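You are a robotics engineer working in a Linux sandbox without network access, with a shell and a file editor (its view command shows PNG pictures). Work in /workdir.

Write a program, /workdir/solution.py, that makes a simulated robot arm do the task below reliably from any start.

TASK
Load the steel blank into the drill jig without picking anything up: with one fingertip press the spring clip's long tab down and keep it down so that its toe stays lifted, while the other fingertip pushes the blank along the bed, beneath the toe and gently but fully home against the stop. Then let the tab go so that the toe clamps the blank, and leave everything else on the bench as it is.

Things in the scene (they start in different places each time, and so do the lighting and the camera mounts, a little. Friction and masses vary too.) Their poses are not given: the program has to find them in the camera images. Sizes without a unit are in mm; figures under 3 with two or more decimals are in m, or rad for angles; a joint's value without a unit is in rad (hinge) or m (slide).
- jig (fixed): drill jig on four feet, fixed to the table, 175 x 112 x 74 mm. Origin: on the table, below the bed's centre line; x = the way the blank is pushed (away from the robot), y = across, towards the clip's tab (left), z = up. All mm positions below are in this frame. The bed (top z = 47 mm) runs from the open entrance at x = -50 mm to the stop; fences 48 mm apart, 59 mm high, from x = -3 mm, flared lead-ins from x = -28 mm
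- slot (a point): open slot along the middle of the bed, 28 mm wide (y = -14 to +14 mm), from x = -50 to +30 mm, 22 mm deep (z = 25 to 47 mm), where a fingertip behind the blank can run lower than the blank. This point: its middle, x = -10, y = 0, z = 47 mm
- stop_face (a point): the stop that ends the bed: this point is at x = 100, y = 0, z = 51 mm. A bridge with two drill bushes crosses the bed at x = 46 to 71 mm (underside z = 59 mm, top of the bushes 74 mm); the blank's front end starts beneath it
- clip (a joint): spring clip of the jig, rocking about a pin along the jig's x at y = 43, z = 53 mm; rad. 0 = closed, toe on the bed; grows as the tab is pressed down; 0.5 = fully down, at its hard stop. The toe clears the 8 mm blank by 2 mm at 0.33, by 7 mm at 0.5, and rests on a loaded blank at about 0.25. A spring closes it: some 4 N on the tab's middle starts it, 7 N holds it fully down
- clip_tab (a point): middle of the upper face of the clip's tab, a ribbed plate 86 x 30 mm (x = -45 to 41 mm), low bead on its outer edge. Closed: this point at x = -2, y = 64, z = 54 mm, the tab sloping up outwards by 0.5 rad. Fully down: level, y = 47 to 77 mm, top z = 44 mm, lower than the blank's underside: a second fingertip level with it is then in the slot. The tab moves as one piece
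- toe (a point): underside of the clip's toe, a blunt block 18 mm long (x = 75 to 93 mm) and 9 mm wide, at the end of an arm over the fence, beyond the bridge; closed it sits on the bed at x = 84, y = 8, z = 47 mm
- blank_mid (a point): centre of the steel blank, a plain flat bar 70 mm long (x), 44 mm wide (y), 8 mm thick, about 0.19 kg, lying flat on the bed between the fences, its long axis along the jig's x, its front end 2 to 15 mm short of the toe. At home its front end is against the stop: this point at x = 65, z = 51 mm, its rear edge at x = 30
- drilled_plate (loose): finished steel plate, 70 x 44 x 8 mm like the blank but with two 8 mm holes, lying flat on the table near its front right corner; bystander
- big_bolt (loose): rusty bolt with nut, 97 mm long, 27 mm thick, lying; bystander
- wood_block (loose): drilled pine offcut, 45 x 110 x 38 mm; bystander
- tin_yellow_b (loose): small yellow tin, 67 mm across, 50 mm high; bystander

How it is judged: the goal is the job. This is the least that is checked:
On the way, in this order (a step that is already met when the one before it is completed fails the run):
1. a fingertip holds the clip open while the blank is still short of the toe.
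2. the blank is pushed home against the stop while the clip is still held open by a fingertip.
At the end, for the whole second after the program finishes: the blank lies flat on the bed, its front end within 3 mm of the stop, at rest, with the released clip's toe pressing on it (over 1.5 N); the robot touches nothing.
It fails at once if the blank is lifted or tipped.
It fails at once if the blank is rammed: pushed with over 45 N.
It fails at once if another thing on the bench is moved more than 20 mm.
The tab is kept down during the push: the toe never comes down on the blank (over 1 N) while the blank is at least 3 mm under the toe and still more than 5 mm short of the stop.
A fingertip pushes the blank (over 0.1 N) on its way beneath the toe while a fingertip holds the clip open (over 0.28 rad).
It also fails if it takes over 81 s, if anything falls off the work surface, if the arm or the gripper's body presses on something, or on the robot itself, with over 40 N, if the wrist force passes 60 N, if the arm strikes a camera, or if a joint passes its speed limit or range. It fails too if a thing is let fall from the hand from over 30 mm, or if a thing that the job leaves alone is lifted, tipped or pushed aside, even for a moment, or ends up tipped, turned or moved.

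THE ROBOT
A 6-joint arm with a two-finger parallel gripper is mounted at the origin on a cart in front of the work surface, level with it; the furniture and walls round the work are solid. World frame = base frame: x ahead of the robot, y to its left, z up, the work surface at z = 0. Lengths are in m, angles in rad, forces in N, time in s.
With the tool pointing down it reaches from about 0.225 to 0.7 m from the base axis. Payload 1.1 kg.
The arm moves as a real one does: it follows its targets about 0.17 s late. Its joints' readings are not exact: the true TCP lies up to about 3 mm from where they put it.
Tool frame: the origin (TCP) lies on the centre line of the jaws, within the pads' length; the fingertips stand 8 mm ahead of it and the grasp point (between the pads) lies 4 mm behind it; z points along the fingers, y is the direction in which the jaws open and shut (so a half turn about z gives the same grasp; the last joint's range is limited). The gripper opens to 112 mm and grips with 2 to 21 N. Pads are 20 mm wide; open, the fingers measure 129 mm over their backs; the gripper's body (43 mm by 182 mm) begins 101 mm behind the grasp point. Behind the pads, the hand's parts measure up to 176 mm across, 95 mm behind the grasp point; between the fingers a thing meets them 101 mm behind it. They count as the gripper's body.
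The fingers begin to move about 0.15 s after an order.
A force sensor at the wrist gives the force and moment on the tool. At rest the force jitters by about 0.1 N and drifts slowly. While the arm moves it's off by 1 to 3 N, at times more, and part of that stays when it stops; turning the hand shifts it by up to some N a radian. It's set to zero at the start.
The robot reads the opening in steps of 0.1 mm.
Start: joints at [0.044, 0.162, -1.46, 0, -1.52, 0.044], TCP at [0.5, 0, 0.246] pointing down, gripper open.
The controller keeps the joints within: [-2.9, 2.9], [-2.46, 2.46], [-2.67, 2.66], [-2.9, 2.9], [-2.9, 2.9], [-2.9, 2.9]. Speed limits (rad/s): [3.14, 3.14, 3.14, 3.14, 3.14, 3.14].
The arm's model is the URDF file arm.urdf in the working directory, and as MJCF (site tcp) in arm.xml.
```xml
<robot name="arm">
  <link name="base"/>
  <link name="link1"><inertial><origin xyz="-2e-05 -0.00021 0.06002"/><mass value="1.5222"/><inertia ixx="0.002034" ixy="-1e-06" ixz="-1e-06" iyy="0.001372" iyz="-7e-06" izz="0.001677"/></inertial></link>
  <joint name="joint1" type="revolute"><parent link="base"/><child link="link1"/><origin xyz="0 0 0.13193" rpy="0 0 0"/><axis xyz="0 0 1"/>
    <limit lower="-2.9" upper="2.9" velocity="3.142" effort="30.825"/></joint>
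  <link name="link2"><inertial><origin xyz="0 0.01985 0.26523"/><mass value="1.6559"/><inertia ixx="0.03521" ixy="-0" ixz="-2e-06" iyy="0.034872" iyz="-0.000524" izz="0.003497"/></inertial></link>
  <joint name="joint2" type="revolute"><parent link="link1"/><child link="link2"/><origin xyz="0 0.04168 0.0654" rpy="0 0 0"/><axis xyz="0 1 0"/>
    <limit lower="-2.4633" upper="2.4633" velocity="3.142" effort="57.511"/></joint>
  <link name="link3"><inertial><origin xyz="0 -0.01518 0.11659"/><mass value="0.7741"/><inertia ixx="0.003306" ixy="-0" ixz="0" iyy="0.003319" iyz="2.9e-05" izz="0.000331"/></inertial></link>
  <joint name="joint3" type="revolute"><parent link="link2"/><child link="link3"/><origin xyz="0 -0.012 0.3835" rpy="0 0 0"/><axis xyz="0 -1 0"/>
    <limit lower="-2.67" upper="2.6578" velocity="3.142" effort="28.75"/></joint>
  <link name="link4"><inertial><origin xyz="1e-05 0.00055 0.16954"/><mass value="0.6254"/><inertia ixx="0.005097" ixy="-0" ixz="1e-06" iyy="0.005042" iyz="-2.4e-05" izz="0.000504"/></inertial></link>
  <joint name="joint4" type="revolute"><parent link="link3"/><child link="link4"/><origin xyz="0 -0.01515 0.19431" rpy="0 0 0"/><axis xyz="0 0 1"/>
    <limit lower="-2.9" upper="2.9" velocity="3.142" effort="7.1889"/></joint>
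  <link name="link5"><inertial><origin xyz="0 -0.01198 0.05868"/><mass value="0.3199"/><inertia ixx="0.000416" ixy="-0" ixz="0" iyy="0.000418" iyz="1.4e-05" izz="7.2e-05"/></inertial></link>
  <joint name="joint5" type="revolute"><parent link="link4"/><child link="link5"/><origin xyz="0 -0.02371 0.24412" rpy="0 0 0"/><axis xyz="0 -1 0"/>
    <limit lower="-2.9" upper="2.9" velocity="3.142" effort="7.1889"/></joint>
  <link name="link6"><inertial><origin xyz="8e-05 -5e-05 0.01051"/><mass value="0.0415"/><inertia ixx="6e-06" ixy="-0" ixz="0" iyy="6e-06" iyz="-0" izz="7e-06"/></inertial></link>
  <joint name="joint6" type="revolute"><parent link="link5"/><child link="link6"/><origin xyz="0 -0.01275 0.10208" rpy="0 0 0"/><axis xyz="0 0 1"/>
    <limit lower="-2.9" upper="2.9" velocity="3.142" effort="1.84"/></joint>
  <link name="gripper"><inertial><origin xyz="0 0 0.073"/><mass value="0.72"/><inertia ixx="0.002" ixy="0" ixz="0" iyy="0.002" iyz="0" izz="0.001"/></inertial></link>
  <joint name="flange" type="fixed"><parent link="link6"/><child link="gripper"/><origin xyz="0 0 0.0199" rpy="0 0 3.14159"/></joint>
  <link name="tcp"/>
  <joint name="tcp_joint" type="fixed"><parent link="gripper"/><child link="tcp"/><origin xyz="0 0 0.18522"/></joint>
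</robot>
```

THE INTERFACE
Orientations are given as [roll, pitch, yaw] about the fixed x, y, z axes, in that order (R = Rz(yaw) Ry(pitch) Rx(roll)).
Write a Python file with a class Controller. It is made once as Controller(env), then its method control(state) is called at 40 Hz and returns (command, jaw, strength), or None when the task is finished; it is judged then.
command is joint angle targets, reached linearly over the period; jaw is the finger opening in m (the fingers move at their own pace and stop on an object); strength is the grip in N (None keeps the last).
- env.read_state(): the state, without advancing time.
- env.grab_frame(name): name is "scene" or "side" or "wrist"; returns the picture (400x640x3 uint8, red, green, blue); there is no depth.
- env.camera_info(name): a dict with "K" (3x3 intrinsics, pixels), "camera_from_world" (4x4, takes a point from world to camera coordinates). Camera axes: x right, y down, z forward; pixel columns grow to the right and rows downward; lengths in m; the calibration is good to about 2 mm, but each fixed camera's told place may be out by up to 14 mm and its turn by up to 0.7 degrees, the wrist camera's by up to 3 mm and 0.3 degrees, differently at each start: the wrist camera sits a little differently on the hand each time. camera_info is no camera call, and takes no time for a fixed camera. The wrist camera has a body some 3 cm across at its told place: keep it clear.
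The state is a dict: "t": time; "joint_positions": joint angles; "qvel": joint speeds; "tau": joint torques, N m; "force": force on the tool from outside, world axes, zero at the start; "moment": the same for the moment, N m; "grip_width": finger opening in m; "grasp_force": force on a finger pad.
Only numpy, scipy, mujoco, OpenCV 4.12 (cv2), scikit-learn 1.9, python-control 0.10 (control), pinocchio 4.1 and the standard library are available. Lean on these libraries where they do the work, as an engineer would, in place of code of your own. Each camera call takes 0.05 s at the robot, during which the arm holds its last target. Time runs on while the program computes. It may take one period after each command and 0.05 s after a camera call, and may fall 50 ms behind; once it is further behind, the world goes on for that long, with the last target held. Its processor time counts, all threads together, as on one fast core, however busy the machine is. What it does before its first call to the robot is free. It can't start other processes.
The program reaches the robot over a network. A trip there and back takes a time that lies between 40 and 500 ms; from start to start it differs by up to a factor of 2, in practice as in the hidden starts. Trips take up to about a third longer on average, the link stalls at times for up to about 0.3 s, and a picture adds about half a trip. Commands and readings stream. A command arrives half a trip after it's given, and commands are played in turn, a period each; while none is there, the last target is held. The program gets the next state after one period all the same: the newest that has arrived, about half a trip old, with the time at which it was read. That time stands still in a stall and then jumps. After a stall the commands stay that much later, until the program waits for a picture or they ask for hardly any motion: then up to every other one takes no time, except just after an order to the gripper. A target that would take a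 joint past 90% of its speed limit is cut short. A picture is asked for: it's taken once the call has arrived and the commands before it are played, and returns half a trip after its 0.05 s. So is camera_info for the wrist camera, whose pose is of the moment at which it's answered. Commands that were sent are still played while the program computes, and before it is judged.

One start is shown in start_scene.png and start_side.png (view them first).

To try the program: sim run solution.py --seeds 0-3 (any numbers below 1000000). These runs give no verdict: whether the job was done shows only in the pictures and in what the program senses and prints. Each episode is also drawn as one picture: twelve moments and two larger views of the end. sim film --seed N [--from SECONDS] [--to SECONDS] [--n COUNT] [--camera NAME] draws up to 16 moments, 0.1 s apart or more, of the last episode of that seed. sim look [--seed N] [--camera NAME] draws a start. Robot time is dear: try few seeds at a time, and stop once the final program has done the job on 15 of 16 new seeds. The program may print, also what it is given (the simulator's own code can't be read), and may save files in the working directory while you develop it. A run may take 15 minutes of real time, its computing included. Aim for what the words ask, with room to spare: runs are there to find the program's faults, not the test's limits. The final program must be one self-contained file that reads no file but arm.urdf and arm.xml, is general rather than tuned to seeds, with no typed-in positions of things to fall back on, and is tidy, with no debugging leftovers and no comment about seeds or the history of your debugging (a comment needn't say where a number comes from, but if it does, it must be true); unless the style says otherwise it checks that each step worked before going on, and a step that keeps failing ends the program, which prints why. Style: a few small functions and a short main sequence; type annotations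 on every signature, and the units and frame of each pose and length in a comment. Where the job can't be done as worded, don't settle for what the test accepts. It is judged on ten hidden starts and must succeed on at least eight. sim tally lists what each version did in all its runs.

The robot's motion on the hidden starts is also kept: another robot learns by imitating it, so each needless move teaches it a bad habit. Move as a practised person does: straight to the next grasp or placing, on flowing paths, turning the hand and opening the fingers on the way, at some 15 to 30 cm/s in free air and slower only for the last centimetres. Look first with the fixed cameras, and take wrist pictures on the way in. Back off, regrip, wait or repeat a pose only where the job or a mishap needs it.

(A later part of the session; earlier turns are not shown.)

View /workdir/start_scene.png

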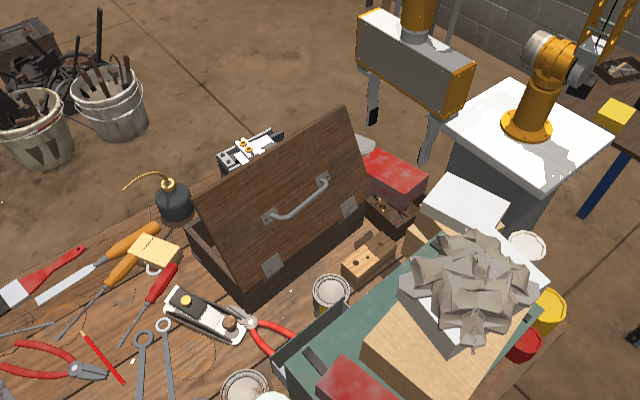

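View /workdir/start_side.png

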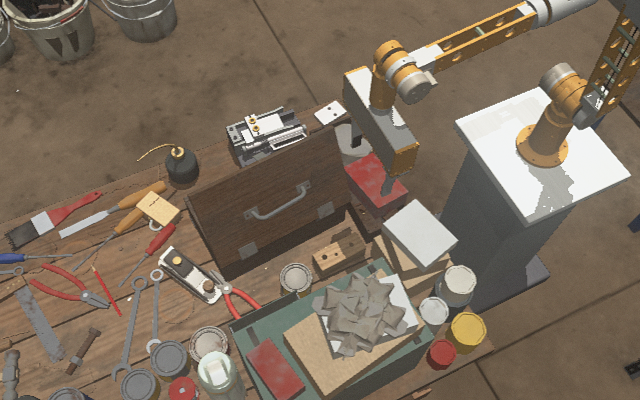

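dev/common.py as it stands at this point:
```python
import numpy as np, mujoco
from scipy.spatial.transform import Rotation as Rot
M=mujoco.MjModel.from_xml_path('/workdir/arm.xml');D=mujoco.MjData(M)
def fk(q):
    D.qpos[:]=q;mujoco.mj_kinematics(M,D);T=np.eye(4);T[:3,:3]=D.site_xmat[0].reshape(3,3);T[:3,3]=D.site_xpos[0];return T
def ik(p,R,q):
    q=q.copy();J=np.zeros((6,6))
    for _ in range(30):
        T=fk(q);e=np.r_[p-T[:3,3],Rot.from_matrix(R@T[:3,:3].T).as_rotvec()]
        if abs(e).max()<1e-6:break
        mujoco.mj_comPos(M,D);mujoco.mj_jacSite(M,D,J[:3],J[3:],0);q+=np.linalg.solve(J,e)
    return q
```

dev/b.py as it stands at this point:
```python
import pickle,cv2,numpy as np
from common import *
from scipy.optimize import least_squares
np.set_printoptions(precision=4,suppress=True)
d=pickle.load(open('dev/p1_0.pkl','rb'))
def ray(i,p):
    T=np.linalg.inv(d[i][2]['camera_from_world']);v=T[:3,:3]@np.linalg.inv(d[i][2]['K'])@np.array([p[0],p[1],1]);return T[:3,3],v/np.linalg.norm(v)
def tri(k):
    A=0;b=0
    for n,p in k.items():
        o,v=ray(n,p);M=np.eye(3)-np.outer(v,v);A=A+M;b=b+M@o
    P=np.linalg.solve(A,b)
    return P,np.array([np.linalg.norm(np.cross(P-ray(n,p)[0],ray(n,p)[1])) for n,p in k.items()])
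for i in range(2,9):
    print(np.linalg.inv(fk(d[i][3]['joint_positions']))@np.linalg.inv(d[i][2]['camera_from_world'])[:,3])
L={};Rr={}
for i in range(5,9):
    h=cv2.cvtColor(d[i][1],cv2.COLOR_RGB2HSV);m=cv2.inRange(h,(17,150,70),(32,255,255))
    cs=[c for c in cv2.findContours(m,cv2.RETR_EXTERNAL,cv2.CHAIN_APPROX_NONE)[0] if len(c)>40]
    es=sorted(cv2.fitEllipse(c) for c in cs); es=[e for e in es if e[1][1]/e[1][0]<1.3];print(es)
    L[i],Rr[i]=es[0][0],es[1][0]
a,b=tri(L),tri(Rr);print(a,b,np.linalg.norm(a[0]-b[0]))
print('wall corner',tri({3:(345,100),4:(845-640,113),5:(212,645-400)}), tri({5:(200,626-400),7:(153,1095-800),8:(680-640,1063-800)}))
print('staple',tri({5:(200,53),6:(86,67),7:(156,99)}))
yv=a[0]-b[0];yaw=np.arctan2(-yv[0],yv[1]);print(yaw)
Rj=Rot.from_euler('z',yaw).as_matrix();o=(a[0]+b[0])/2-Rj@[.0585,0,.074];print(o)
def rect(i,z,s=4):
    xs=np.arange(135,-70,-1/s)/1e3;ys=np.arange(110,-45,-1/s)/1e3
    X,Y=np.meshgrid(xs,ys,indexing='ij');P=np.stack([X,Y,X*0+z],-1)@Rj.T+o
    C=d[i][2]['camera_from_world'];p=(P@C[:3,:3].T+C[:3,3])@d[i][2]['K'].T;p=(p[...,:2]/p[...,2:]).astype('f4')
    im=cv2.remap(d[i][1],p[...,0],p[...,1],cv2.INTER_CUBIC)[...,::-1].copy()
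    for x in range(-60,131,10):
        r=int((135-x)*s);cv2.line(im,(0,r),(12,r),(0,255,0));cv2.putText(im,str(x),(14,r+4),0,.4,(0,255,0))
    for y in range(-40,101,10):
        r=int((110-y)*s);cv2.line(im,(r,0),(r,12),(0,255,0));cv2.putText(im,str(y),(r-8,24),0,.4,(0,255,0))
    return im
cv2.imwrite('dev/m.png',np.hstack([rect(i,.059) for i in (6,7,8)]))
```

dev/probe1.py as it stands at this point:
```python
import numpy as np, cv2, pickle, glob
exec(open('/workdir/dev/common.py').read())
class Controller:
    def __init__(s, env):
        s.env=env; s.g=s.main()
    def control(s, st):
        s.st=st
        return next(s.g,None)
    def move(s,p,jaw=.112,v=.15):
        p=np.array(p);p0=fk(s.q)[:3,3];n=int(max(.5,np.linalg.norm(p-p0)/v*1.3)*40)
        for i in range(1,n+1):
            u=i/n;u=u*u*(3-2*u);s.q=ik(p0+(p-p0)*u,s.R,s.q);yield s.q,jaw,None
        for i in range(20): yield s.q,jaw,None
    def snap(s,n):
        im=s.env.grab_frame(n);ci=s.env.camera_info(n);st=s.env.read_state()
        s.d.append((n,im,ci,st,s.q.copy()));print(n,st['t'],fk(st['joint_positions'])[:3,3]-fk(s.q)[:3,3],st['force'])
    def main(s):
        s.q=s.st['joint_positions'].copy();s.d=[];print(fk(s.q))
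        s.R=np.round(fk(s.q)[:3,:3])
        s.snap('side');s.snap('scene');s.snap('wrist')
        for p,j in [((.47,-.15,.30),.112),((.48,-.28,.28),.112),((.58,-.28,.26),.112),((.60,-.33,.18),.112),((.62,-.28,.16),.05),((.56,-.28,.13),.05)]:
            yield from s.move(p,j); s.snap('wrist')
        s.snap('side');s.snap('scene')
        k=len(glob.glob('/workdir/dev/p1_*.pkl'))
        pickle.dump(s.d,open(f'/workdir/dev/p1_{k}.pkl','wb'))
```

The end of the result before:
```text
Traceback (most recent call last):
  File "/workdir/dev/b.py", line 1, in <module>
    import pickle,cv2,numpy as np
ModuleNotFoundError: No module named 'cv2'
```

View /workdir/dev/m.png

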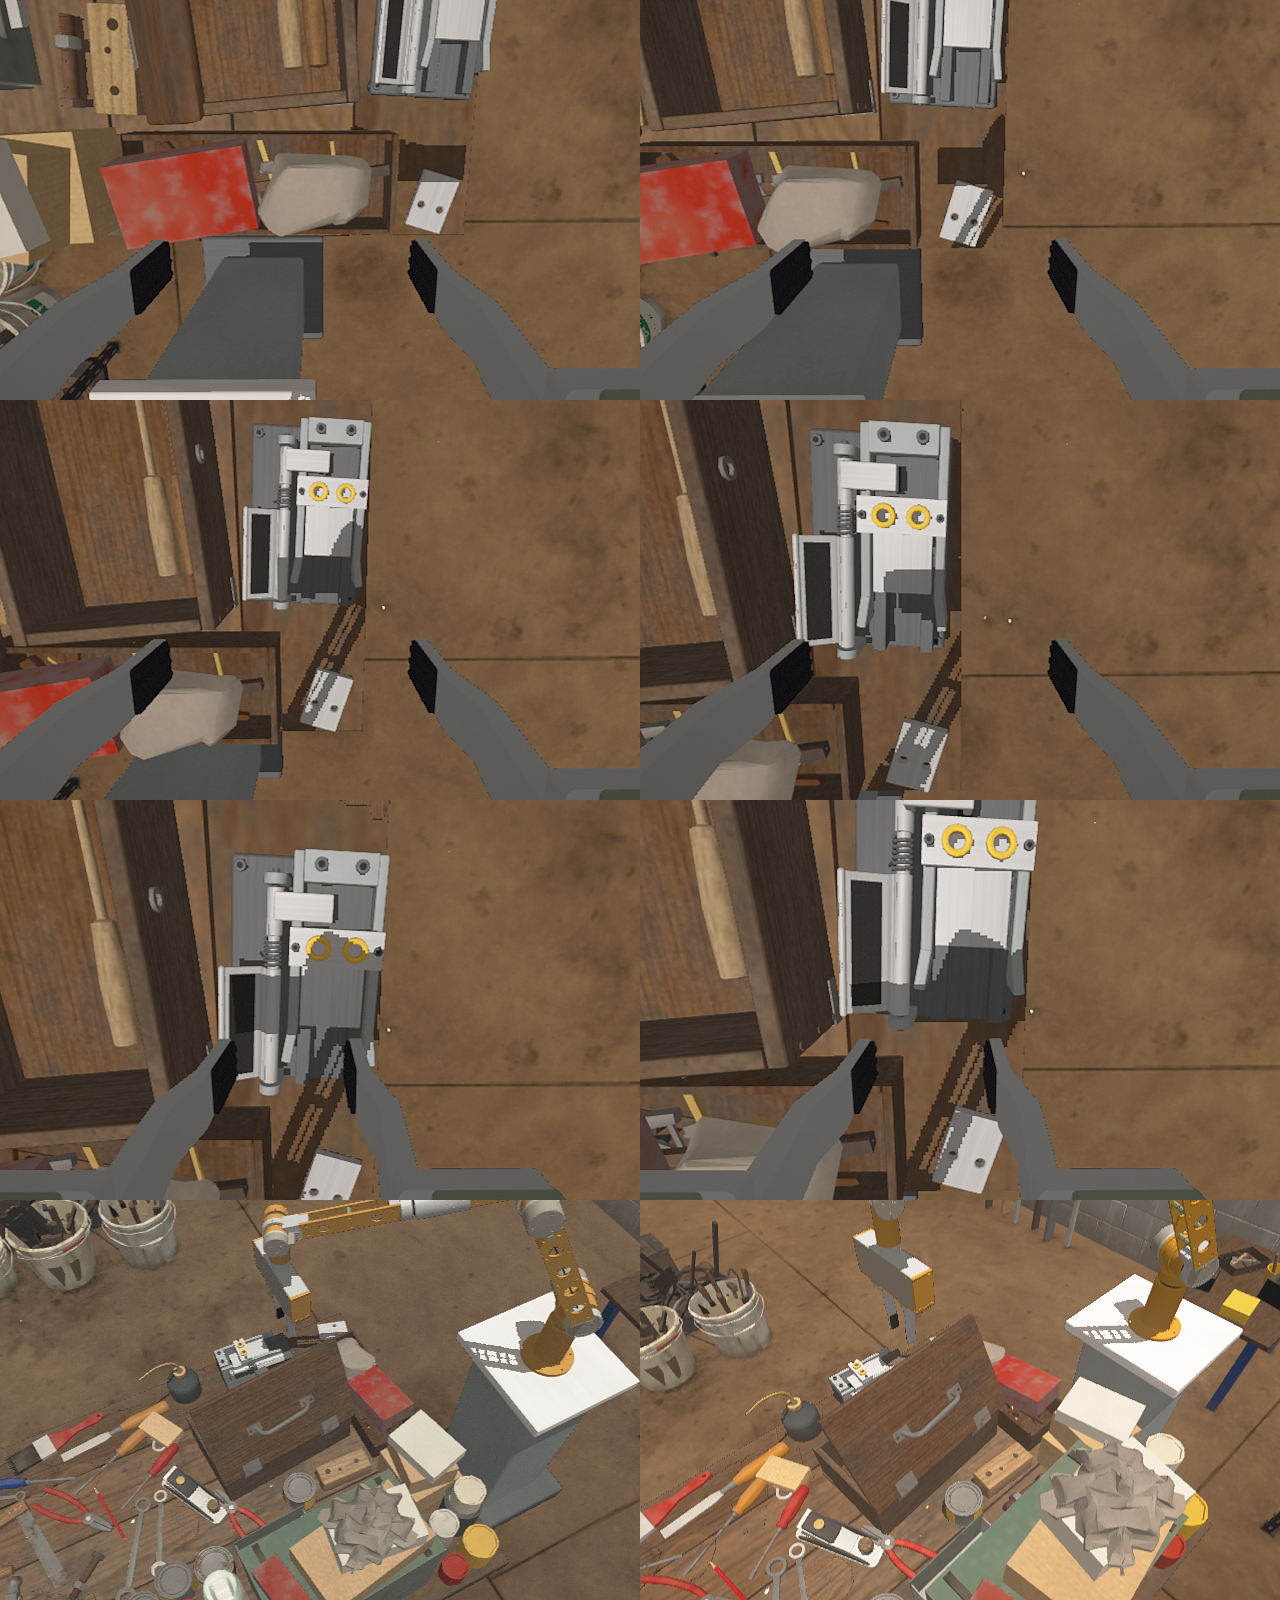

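```bash
cd /workdir; python dev/b.py
```

View /workdir/dev/m.png

```text
[ 0.0672  0.0151 -0.1643  1.    ]
[ 0.0672  0.0151 -0.1643  1.    ]
[ 0.0672  0.0151 -0.1643  1.    ]
[ 0.0672  0.0151 -0.1643  1.    ]
[ 0.0672  0.0151 -0.1643  1.    ]
[ 0.0672  0.0151 -0.1643  1.    ]
[ 0.0672  0.0151 -0.1643  1.    ]
[((318.4646301269531, 91.13906860351562), (16.926572799682617, 17.968767166137695), 165.44439697265625), ((345.57061767578125, 92.79292297363281), (17.01399040222168, 17.754728317260742), 175.85597229003906)]
[((243.2406768798828, 115.06026458740234), (22.205686569213867, 23.71376609802246), 138.67291259765625), ((278.1537780761719, 117.00487518310547), (22.16044807434082, 23.19643211364746), 157.21632385253906)]
[((318.2631530761719, 148.1516876220703), (23.733625411987305, 24.14158058166504), 179.7213897705078), ((354.9331359863281, 150.20657348632812), (23.947734832763672, 24.07307243347168), 109.549072265625)]
[((316.764404296875, 40.2189826965332), (29.080156326293945, 32.017234802246094), 175.1053924560547), ((361.31927490234375, 42.830482482910156), (29.00893211364746, 32.01350021362305), 11.037753105163574)]
(array([ 0.6625, -0.2945,  0.0771]), array([0.0009, 0.0006, 0.0007, 0.0011])) (array([ 0.6612, -0.318 ,  0.0765]), array([0.001 , 0.0006, 0.0006, 0.0011])) 0.02353170099246065
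wall corner (array([ 0.5402, -0.1968,  0.1076]), array([0.0091, 0.0037, 0.01  ])) (array([ 0.5812, -0.2094,  0.1639]), array([0.0142, 0.022 , 0.013 ]))
staple (array([ 0.6926, -0.1972,  0.0846]), array([0.0007, 0.0007, 0.0006]))
-0.05490073182835306
[ 0.6034 -0.303   0.0028]
```

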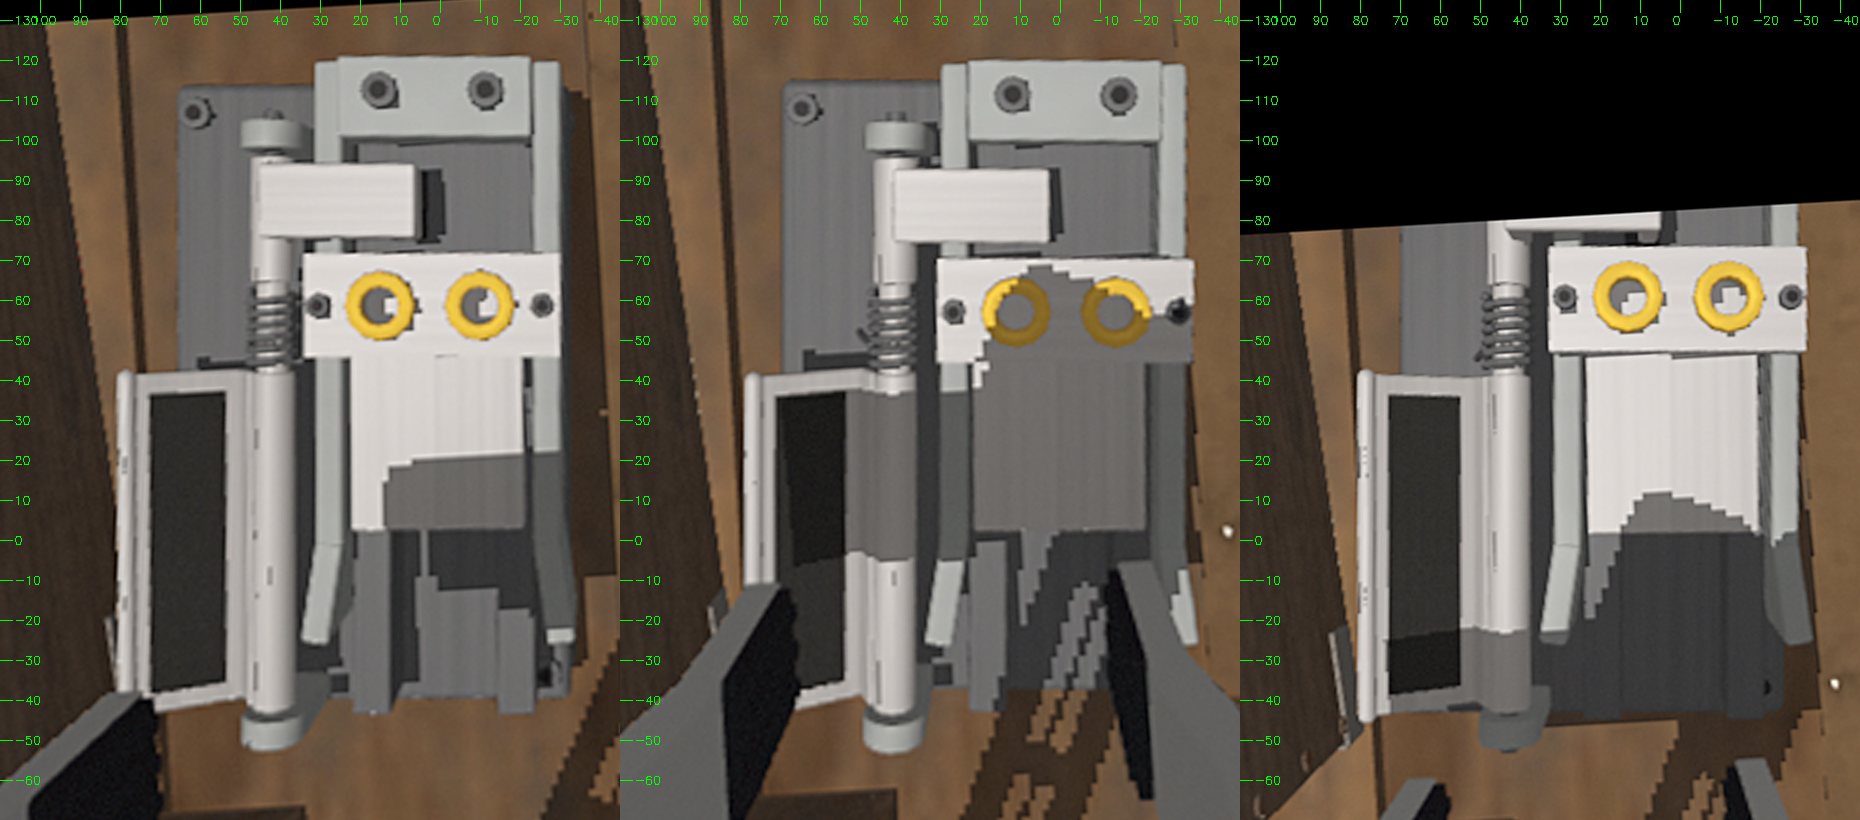

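```bash
cd /workdir; cat > dev/vis.py <<'E'
import numpy as np, cv2
from scipy.optimize import least_squares
from scipy.special import expit
from scipy.spatial.transform import Rotation
BUSH_X=.0585;BUSH_Y=.012;BUSH_Z=.071;BUSH_RADII=(.0042,.008)
def turn(yaw): return Rotation.from_euler('z',yaw).as_matrix()
def sample(layer,P,pts):
    px=pts@P[:,:3].T+P[:,3];px=(px[...,:2]/px[...,2:]).astype('f4')
    return cv2.remap(layer,px,None,cv2.INTER_LINEAR)
def grid(xs,ys,z):
    X,Y=np.meshgrid(xs,ys,indexing='ij');return np.dstack([X,Y,np.full_like(X,z)])
def rings(off,yaw,blur):
    l=off@turn(yaw);r=np.hypot(l[...,0],abs(l[...,1])-BUSH_Y)
    return expit((r-BUSH_RADII[0])/blur)*expit((BUSH_RADII[1]-r)/blur)
def find(im,P,centre,half,blur):
    g,b=im[...,1].astype('f4'),im[...,2].astype('f4');yel=(g-b)/(g+b+20)
    step=.0015
    area=grid(*(np.arange(c-h,c+h,step) for c,h in zip(centre,half)),BUSH_Z)
    top=sample(yel,P,area)
    patch=grid(np.arange(-7,8)*step,np.arange(-17,18)*step,0)
    yaws=np.arange(-.45,.46,.15)
    sc=np.array([cv2.matchTemplate(top,rings(patch,y,.0008).astype('f4'),cv2.TM_CCOEFF_NORMED) for y in yaws])
    k,i,j=np.unravel_index(sc.argmax(),sc.shape)
    c=area[i+7,j+17]
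    s2=sc.max(0);s2[max(0,i-8):i+8,max(0,j-8):j+8]=0
    off=grid(np.arange(-.011,.0111,.0005),np.arange(-.024,.0241,.0005),0)@turn(yaws[k]).T
    seen=sample(yel,P,c+off).ravel()
    def res(p): return p[3]*rings(off-[p[0],p[1],0],p[2],blur).ravel()+p[4]-seen
    f=least_squares(res,[0,0,yaws[k],.5,0],x_scale=[.001,.001,.05,.1,.1])
    q=np.sqrt(max(0,1-f.fun.var()/seen.var()))
    return c+[f.x[0],f.x[1],0],f.x[2],q,sc.max(),s2.max(),f.x[3]
E
cat > dev/c.py <<'E'
from vis import *
import pickle,time
np.set_printoptions(precision=4,suppress=True)
d=pickle.load(open('dev/p1_0.pkl','rb'))
PP=lambda ci:ci['K']@ci['camera_from_world'][:3]
for i in (0,1,5,6,7,8):
    t=time.time();r=find(d[i][1],PP(d[i][2]),(.5,0) if i<2 else (.66,-.3),(.3,.5) if i<2 else (.07,.08),.0008 if i<2 else .0003);print(d[i][0],r[0],np.array(r[1:]),time.time()-t)
for i in range(5,13):
    r=find(cv2.imread(f'pics/look_{i}.png')[...,::-1],PP(d[0][2]),(.5,0),(.3,.5),.0008);print(r[0],np.array(r[1:]))
cv2.imwrite('dev/m.png',np.vstack([np.hstack([cv2.resize(d[i][1][100:330,a:a+320,::-1],None,fx=2.5,fy=2.5) for i,a in r]) for r in [((3,120),(4,0)),((5,0),(8,0))]]))
E
python dev/c.py
```

View /workdir/dev/m.png

```text
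side [ 0.6569 -0.2922  0.071 ] [-0.0532  0.9473  0.893   0.8037  0.2634] 0.06832361221313477
scene [ 0.6492 -0.3092  0.071 ] [-0.0535  0.9416  0.8938  0.6813  0.399 ] 0.03951740264892578
wrist [ 0.6613 -0.3071  0.071 ] [-0.0575  0.9762  0.8447  0.625   0.4521] 0.011923789978027344
wrist [ 0.6623 -0.3051  0.071 ] [-0.053   0.9705  0.8987  0.6169  0.4612] 0.010610103607177734
wrist [ 0.6612 -0.3071  0.071 ] [-0.058   0.9692  0.8398  0.6389  0.4319] 0.010570049285888672
wrist [ 0.704  -0.3275  0.071 ] [-0.45    0.0109  1.      0.846  -0.    ] 0.005225419998168945
[ 0.6414 -0.272   0.071 ] [0.1287 0.9601 0.9454 0.6876 0.2451]
[ 0.6059 -0.3118  0.071 ] [-0.0129  0.9507  0.9064  0.822   0.2794]
[ 0.5696 -0.3315  0.071 ] [-0.0016  0.9508  0.9264  0.6643  0.267 ]
[0.5   0.448 0.071] [0.3 0.  1.  1.  0. ]
[0.5315 0.4735 0.071 ] [0.3   0.    1.    0.895 0.   ]
[ 0.6405 -0.3276  0.071 ] [0.0113 0.96   0.9475 0.7265 0.3036]
[0.4565 0.472  0.071 ] [-0.45    0.      1.      0.9172 -0.    ]
[ 0.5927 -0.2968  0.071 ] [0.0953 0.952  0.9026 0.6825 0.2792]
/workdir/dev/vis.py:30: RuntimeWarning: divide by zero encountered in scalar divide
  q=np.sqrt(max(0,1-f.fun.var()/seen.var()))
```

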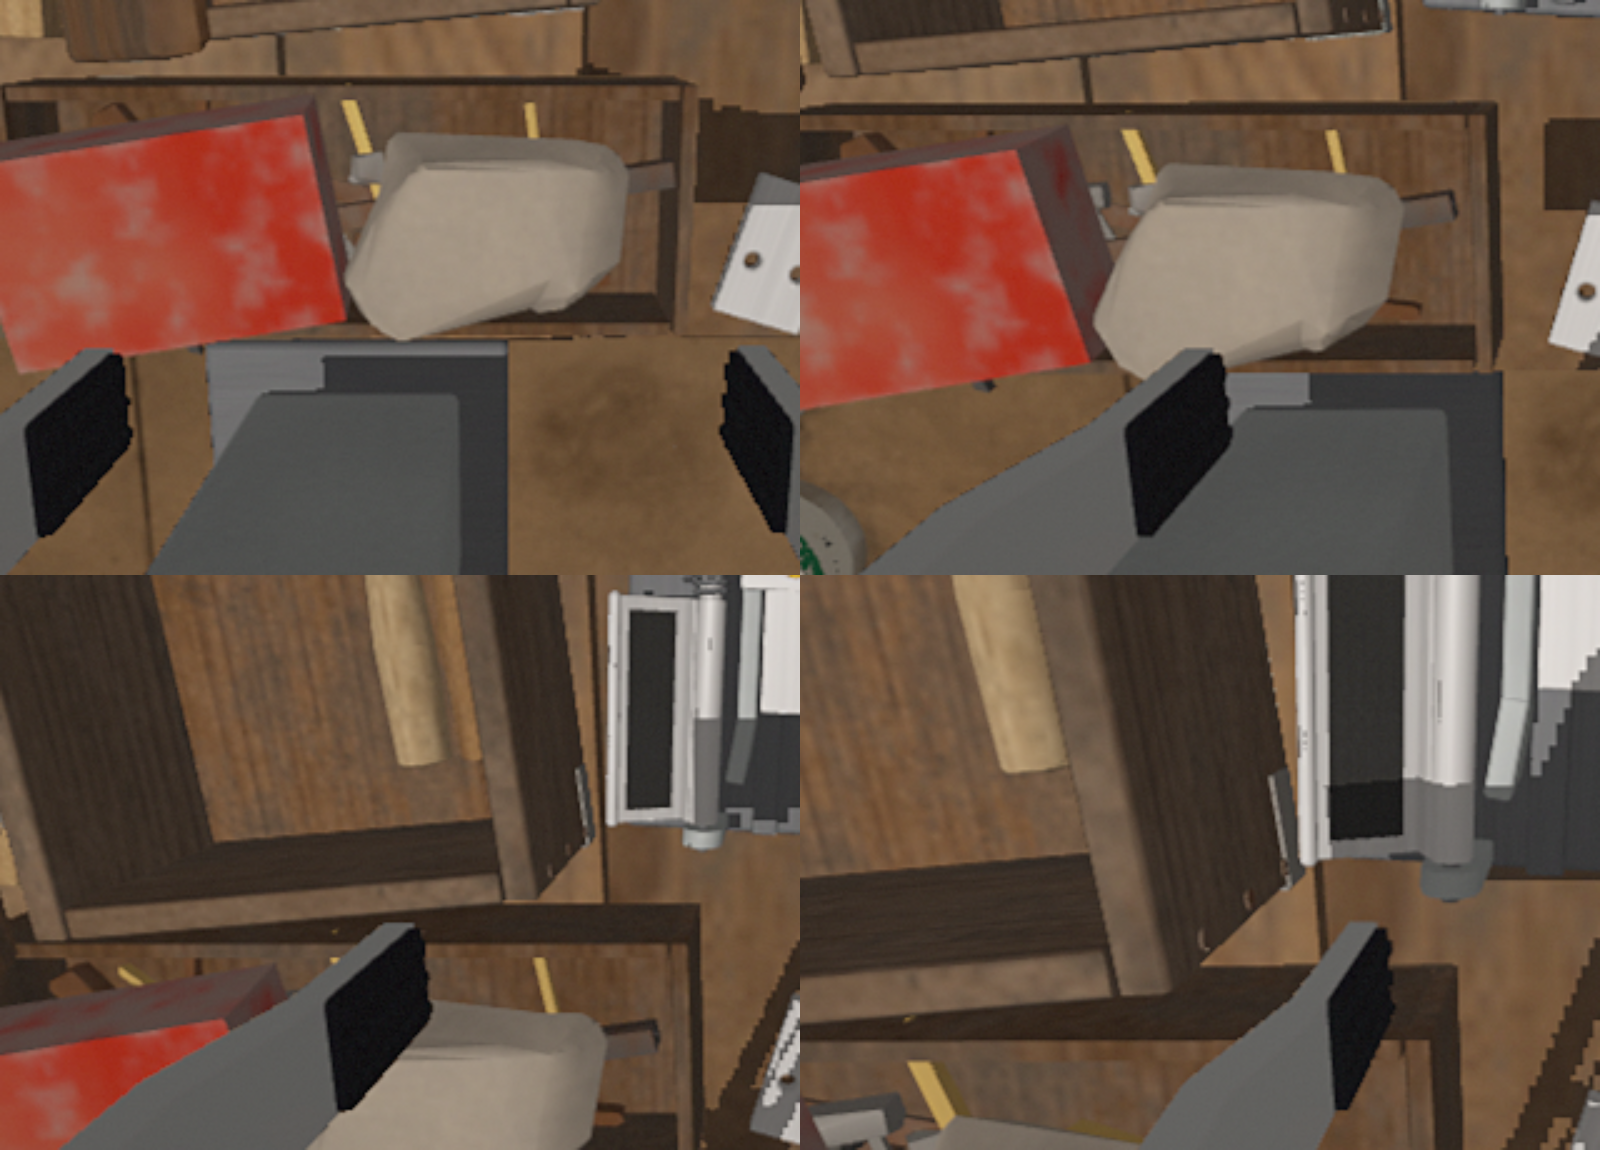

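```bash
cd /workdir; python - <<'E'
s=open('dev/vis.py').read()
s=s.replace("    sc=np.array([cv2.matchTemplate(top,rings(patch,y,.0008).astype('f4'),cv2.TM_CCOEFF_NORMED) for y in yaws])","""    sc=[]
    for y in yaws:
        t=rings(patch,y,.0008).astype('f4')
        sc.append(cv2.matchTemplate(top,t,cv2.TM_CCOEFF_NORMED)*(cv2.matchTemplate(top,t,cv2.TM_CCOEFF)>.1*t.var()*t.size))
    sc=np.array(sc)""")
open('dev/vis.py','w').write(s)
E
python dev/c.py; sed -i "s/^print('staple'.*/print('top corner',tri({5:(214,229),8:(148.8,267),4:(210,114)}))/" dev/b.py; python dev/b.py | grep top
```

```text
side [ 0.6569 -0.2922  0.071 ] [-0.0532  0.9473  0.893   0.6792  0.2634] 0.06687808036804199
scene [ 0.6492 -0.3092  0.071 ] [-0.0535  0.9416  0.8938  0.6813  0.399 ] 0.050585269927978516
wrist [ 0.6613 -0.3071  0.071 ] [-0.0575  0.9762  0.8447  0.625   0.4521] 0.011962175369262695
wrist [ 0.6623 -0.3051  0.071 ] [-0.053   0.9705  0.8987  0.6169  0.4612] 0.010756492614746094
wrist [ 0.6612 -0.3071  0.071 ] [-0.058   0.9692  0.8398  0.6389  0.4319] 0.010730266571044922
wrist [ 0.6627 -0.3054  0.071 ] [-0.0549  0.9532  0.846   0.6436  0.457 ] 0.011942148208618164
[ 0.6414 -0.272   0.071 ] [0.1287 0.9601 0.9454 0.6876 0.2451]
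[ 0.6059 -0.3118  0.071 ] [-0.0129  0.9507  0.9064  0.6504  0.2794]
[ 0.5696 -0.3315  0.071 ] [-0.0016  0.9508  0.9264  0.6643  0.267 ]
[ 0.6644 -0.2881  0.071 ] [-0.1004  0.953   0.9108  0.6609  0.2969]
[ 0.6869 -0.3108  0.071 ] [0.0578 0.9367 0.895  0.6678 0.3063]
[ 0.6405 -0.3276  0.071 ] [0.0113 0.96   0.9475 0.668  0.3036]
[ 0.6508 -0.2928  0.071 ] [-0.0304  0.9502  0.9153  0.6771  0.283 ]
[ 0.5927 -0.2968  0.071 ] [0.0953 0.952  0.9026 0.6825 0.2792]
top corner (array([ 0.5425, -0.2007,  0.0953]), array([0.0013, 0.0002, 0.0013]))
```

```bash
cd /workdir; cat > dev/probe2.py <<'E'
import numpy as np, cv2, pickle, glob
exec(open('/workdir/dev/common.py').read());exec(open('/workdir/dev/vis.py').read())
PP=lambda ci:ci['K']@ci['camera_from_world'][:3]
DOWN=np.diag([1.,-1,-1])
class Controller:
    def __init__(s, env):
        s.env=env; s.g=s.main(); s.log=[];s.ph=0
    def control(s, st):
        s.st=st
        c=next(s.g,None)
        if c is not None: s.log.append((st,s.p.copy(),s.ph))
        return c
    def go(s,p,yaw):
        s.p=p;s.yaw=yaw;s.q=ik(p,turn(yaw)@DOWN,s.q);return s.q,.0545,None
    def move(s,pts,yaw,T):
        from scipy.interpolate import BPoly
        b=BPoly(np.array([s.p,*pts])[:,None],[0,1]);y0=s.yaw;n=int(T*40)
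        for i in range(1,n+1):
            u=i/n;u=u**3*(10-15*u+6*u*u);yield s.go(b(u),y0+(yaw-y0)*u)
    def hold(s,n):
        for i in range(n): yield s.go(s.p,s.yaw)
    def snap(s,n):
        im=s.env.grab_frame(n);st=s.env.read_state();ci=s.env.camera_info(n)
        s.d.append((n,im,ci,st,s.q.copy()));print(n,st['t'],fk(st['joint_positions'])[:3,3]-fk(s.q)[:3,3],st['force']);return im,PP(ci)
    def main(s):
        s.q=s.st['joint_positions'].copy();s.d=[];s.p=fk(s.q)[:3,3];s.yaw=0
        r=find(*s.snap('side'),(.5,0),(.3,.5),.0008);print(r);s.snap('wrist')
        def W(x,y,z): return r[0]+turn(r[1])@[x-BUSH_X,y,z-BUSH_Z]
        h=W(-.02,.031,.145)
        yield from s.move([np.array([s.p[0],h[1],s.p[2]]),h],r[1],2.)
        yield from s.hold(6)
        r=find(*s.snap('wrist'),r[0][:2],(.06,.07),.0003);print(r)
        yield from s.move([W(-.026,.0315,.10),W(-.026,.0315,.008+.061)],r[1],1.)
        yield from s.hold(20);s.snap('wrist')
        f0=s.st['force'];s.ph=1
        while s.st['force'][2]-f0[2]<10 and s.p[2]>.046: yield s.go(s.p-[0,0,.003/40],s.yaw)
        s.ph=2;yield from s.hold(40);s.snap('wrist')
        yield from s.hold(5)
        while s.st['force'][2]-f0[2]>9: yield s.go(s.p+[0,0,.001/40],s.yaw)
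        s.ph=3;ex=turn(r[1])[:,0]
        for i in range(80): yield s.go(s.p+ex*.02/40,s.yaw)
        s.ph=4
        for i in range(160):
            if (s.st['force']-f0)@ex<-14:break
            yield s.go(s.p+ex*.003/40,s.yaw)
        s.ph=5;yield from s.hold(40);s.snap('wrist')
        s.ph=6
        for i in range(30): yield s.go(s.p-ex*.008/40,s.yaw)
        s.ph=7
        for i in range(70): yield s.go(s.p+[0,0,.01/40],s.yaw)
        yield from s.move([s.p+[0,0,.06]],s.yaw,.8)
        yield from s.hold(6);s.snap('wrist')
        k=len(glob.glob('/workdir/dev/p2_*.pkl'))
        pickle.dump((s.d,s.log,r),open(f'/workdir/dev/p2_{k}.pkl','wb'))
E
cat > dev/plot2.py <<'E'
import sys,pickle,cv2
from common import *;from vis import *
import matplotlib;matplotlib.use('Agg');import matplotlib.pyplot as plt
d,log,r=pickle.load(open(f'dev/p2_{sys.argv[1]}.pkl','rb'))
log=[l for l in log if l[2]>0]
J=lambda p:((p-r[0])@turn(r[1])+[BUSH_X,0,BUSH_Z-.008])*1e3
t=np.array([l[0]['t'] for l in log]);P=J(np.array([fk(l[0]['joint_positions'])[:3,3] for l in log]));C=J(np.array([l[1] for l in log]));F=np.array([l[0]['force'] for l in log])@turn(r[1])
f,a=plt.subplots(3,2,figsize=(18,13));a=a.ravel()
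for i in range(3):a[2*i].plot(t,P[:,i],t,C[:,i])
a[1].plot(t,F);a[3].plot(P[:,2],F[:,2],'.-');a[3].set_xlim(40,64);a[5].plot(P[:,0],F,'.-')
for x in a:x.grid()
plt.tight_layout();plt.savefig('dev/plot.png',dpi=90)
cv2.imwrite('dev/m.png',np.vstack([np.hstack([d[i][1][...,::-1] for i in r]) for r in [(1,2,3),(4,5,6)]]))
E
sim run dev/probe2.py --seeds 1-1; python dev/plot2.py 0
```

View /workdir/dev/plot.png

View /workdir/dev/m.png

```text
seed 1: ran (35.28 s, 0.08 s of it while the program computed)
  peaks (forces smoothed over 0.04 s; joint_speed as a share of its limit): {'wrist_N': 19.96, 'joint_speed': 0.21}
  printed:
    side 0.475 [ 2.46139733e-05 -5.92895251e-07  2.82340825e-05] [-0.02160996 -0.02778456 -0.08817195]
    (array([ 0.64313296, -0.28491965,  0.071     ]), np.float64(0.1114060002957354), np.float64(0.9659177688511725), np.float32(0.9143809), np.float32(0.6732815), np.float64(0.24641633913497268))
    wrist 1.3333 [ 1.76087305e-05 -5.30776688e-06  3.41179197e-05] [-0.0846172   0.10076269  0.04134672]
    wrist 4.6833 [0.00032854 0.00057819 0.0002722 ] [ 0.43624987  0.58929664 -0.07811372]
    (array([ 0.64807158, -0.27829043,  0.071     ]), np.float64(0.11237930931967786), np.float64(0.9674315646884895), np.float32(0.90070784), np.float32(0.63185805), np.float64(0.3561527708494562))
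    wrist 7.425 [ 1.03557786e-05 -1.58574752e-04  6.76870522e-05] [0.21428655 0.2348497  0.03442912]
    wrist 16.8083 [ 9.84601698e-05 -1.42434002e-03  5.13840037e-03] [-3.60253568  2.27097168 12.71693657]
    wrist 28.7583 [-1.30007857e-02 -7.06250974e-03 -7.15566633e-05] [-13.30563868   0.38384601  14.11497028]
    wrist 33.3583 [-0.00039434 -0.00052325 -0.00031717] [0.2714361  0.48320012 0.30892348]
seed 1 drawn, picture: /workdir/pics/film_3_1.png
1 run
```

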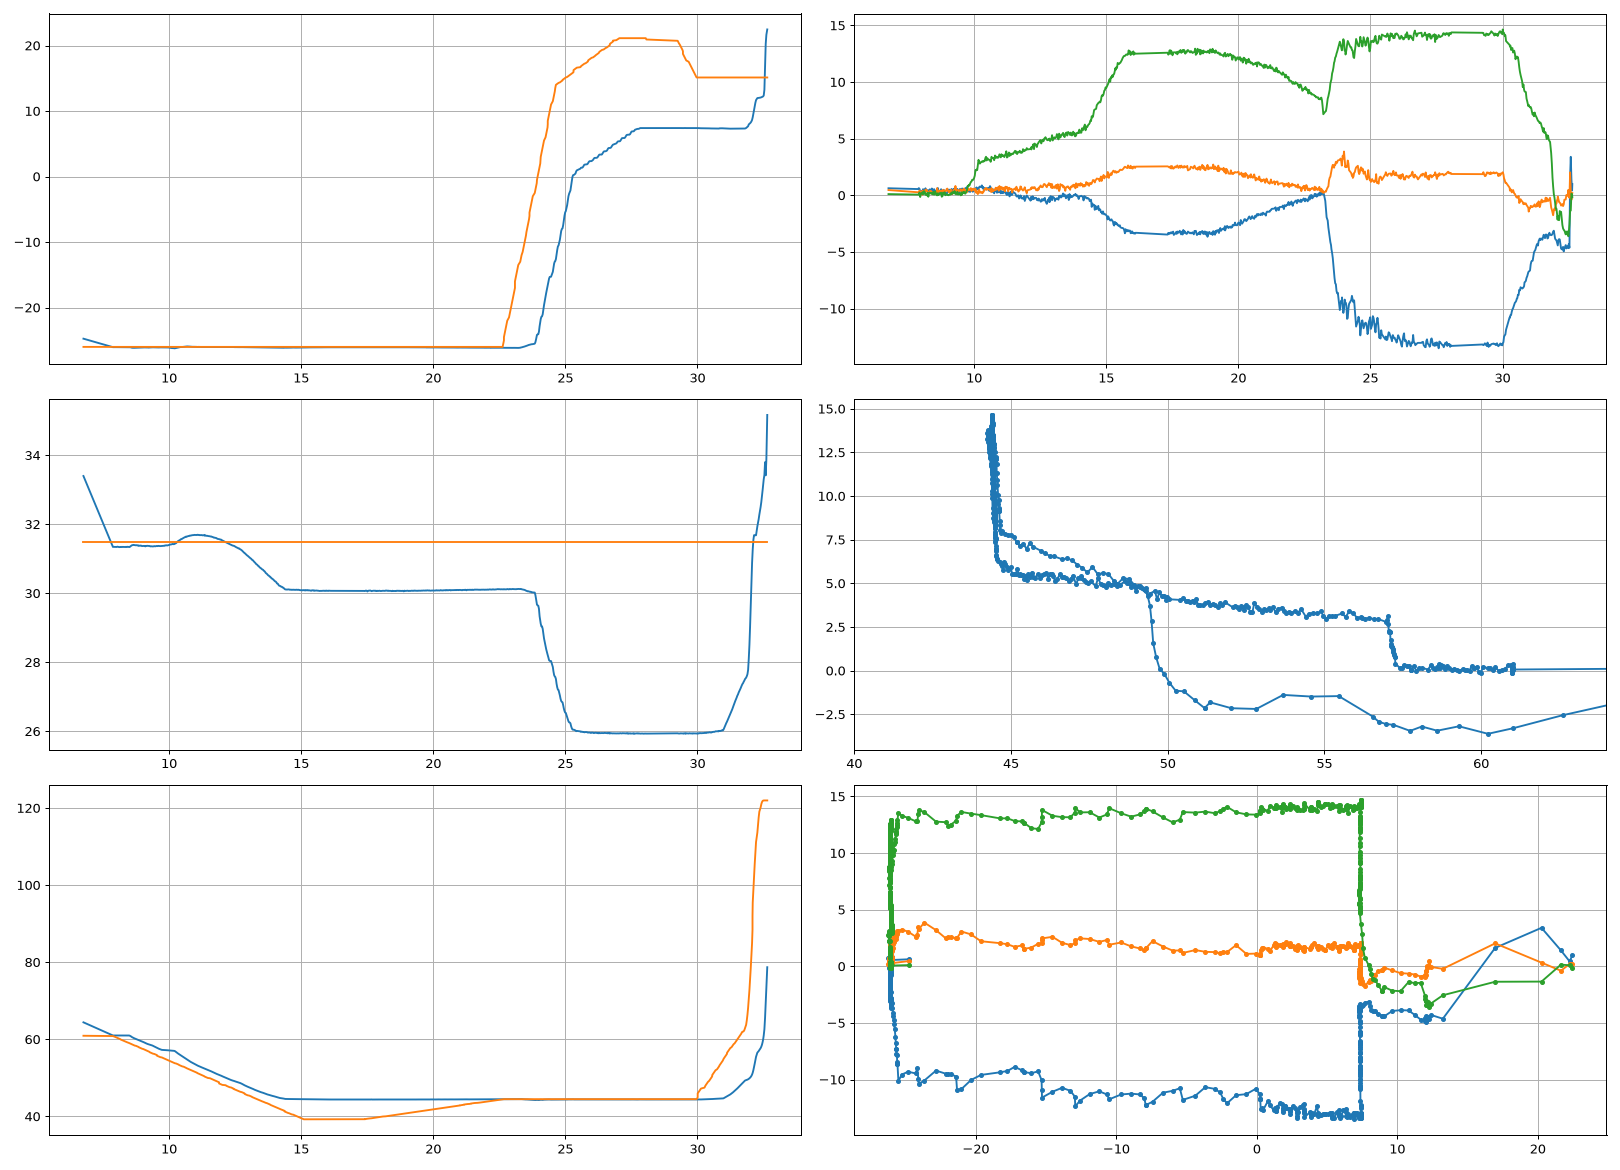

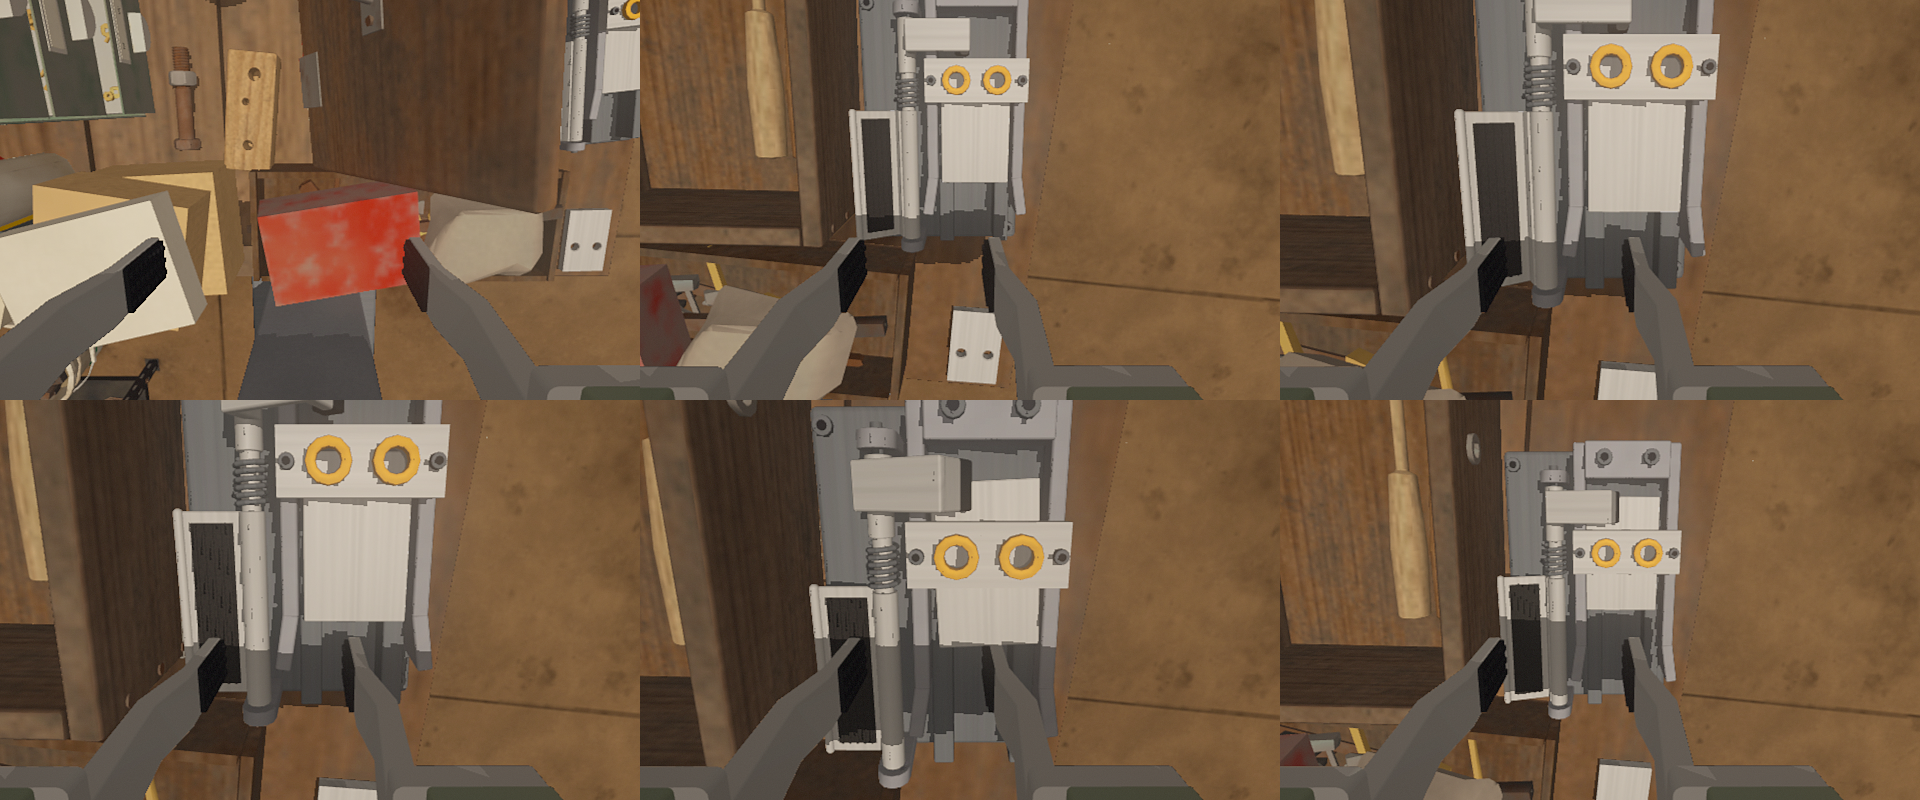

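```bash
cd /workdir; cat > dev/k.py <<'E'
import pickle
from common import *;from vis import *
np.set_printoptions(precision=4,suppress=True,linewidth=150)
d,log,r=pickle.load(open('dev/p2_0.pkl','rb'))
for i in (1,3,4,5):
    st=d[i][3];q=st['joint_positions'];D.qpos[:]=q;D.qvel[:]=0;mujoco.mj_forward(M,D);g=D.qfrc_bias.copy()
    T=fk(q);tip=T[:3,3]+T[:3,:3]@[0,-.0315,.008];J=np.zeros((6,6));mujoco.mj_jac(M,D,J[:3],J[3:],tip,7)
    e=d[i][4]-q;print('e',e,'\n tau-g',st['tau']-g,'\n -JtF',-J[:3].T@st['force'],'\n K',(st['tau']-g)/e,-J[:3].T@st['force']/e, st['moment'])
# regression on slow phases
import matplotlib;matplotlib.use('Agg');import matplotlib.pyplot as plt
q=d[3][4];E=[];W=[]
L=[l for l in log if l[2] in(2,4,5)]
for k,l in enumerate(L):
    if k<26: continue
    st=l[0];qc=ik(L[k-24][1],turn(r[1])@np.diag([1.,-1,-1]),q);T=fk(st['joint_positions']);mujoco.mj_comPos(M,D)
    mujoco.mj_jac(M,D,J[:3],J[3:],T[:3,3]+T[:3,:3]@[0,-.0315,.008],7);E.append(qc-st['joint_positions']);W.append(-J[:3].T@st['force'])
E=np.array(E);W=np.array(W);print((W*W).sum(0)/(E*W).sum(0))
print([l[0]['grip_width'] for l in log[::60]])
E
python dev/k.py
```

```text
e [ 0.      0.     -0.0001  0.      0.      0.    ] 
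 tau-g [ 0.0177  0.0795  1.2756 -0.0698 -0.0249 -0.0269] 
 -JtF [-0.0532  0.0239  0.009  -0.0327  0.0252  0.0027] 
 K [  2131.4364   5468.5862 -20975.9582 -11170.1813  -3996.537   -4694.3077] [-6414.3852  1645.4325  -147.9513 -5231.0678  4050.6096   466.1836] [-0.0035 -0.0002  0.0011]
e [ 0.0003  0.0001 -0.0001 -0.0001 -0.0001  0.    ] 
 tau-g [-0.5404  2.3541 -1.2124  0.1061  0.0971  0.0516] 
 -JtF [-0.1791  0.0354 -0.0635 -0.0898 -0.0335 -0.0075] 
 K [-2086.1583 30006.7641 23438.1742 -1795.9542  -690.112   2607.5162] [-691.4919  450.9056 1227.0986 1519.2061  237.6193 -380.6138] [ 0.0034 -0.0037 -0.002 ]
e [ 0.002   0.0057 -0.004   0.0002  0.0066  0.0007] 
 tau-g [ 0.584   8.8977 -3.9777 -0.0857  1.7709  0.05  ] 
 -JtF [-0.4491  7.0066 -3.0117 -0.119   1.5059  0.1038] 
 K [ 292.1303 1566.4886  992.1694 -545.1158  266.7613   71.0022] [-224.6468 1233.551   751.2272 -757.1896  226.8539  147.4248] [0.7541 0.848  0.1239]
e [0.012  0.0057 0.0103 0.0115 0.0186 0.006 ] 
 tau-g [4.2492 9.0895 1.3529 1.3208 3.7039 0.3614] 
 -JtF [2.7929 7.015  0.1179 1.4765 4.259  0.4266] 
 K [ 352.8788 1596.2504  130.8144  114.6131  199.3303   60.4251] [ 231.9394 1231.9407   11.3977  128.1177  229.2038   71.3229] [0.4028 2.9434 0.3096]
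[  360.7503 37317.316    982.9506   128.2318   182.9932   158.239 ]
[0.111592, 0.054495999999999996, 0.054495999999999996, 0.054495999999999996, 0.054495999999999996, 0.054495999999999996, 0.054495999999999996, 0.054495999999999996, 0.054495999999999996, 0.054495999999999996, 0.054495999999999996, 0.054495999999999996, 0.054495999999999996, 0.054495999999999996, 0.054495999999999996, 0.054495999999999996, 0.054495999999999996, 0.054495999999999996]
```

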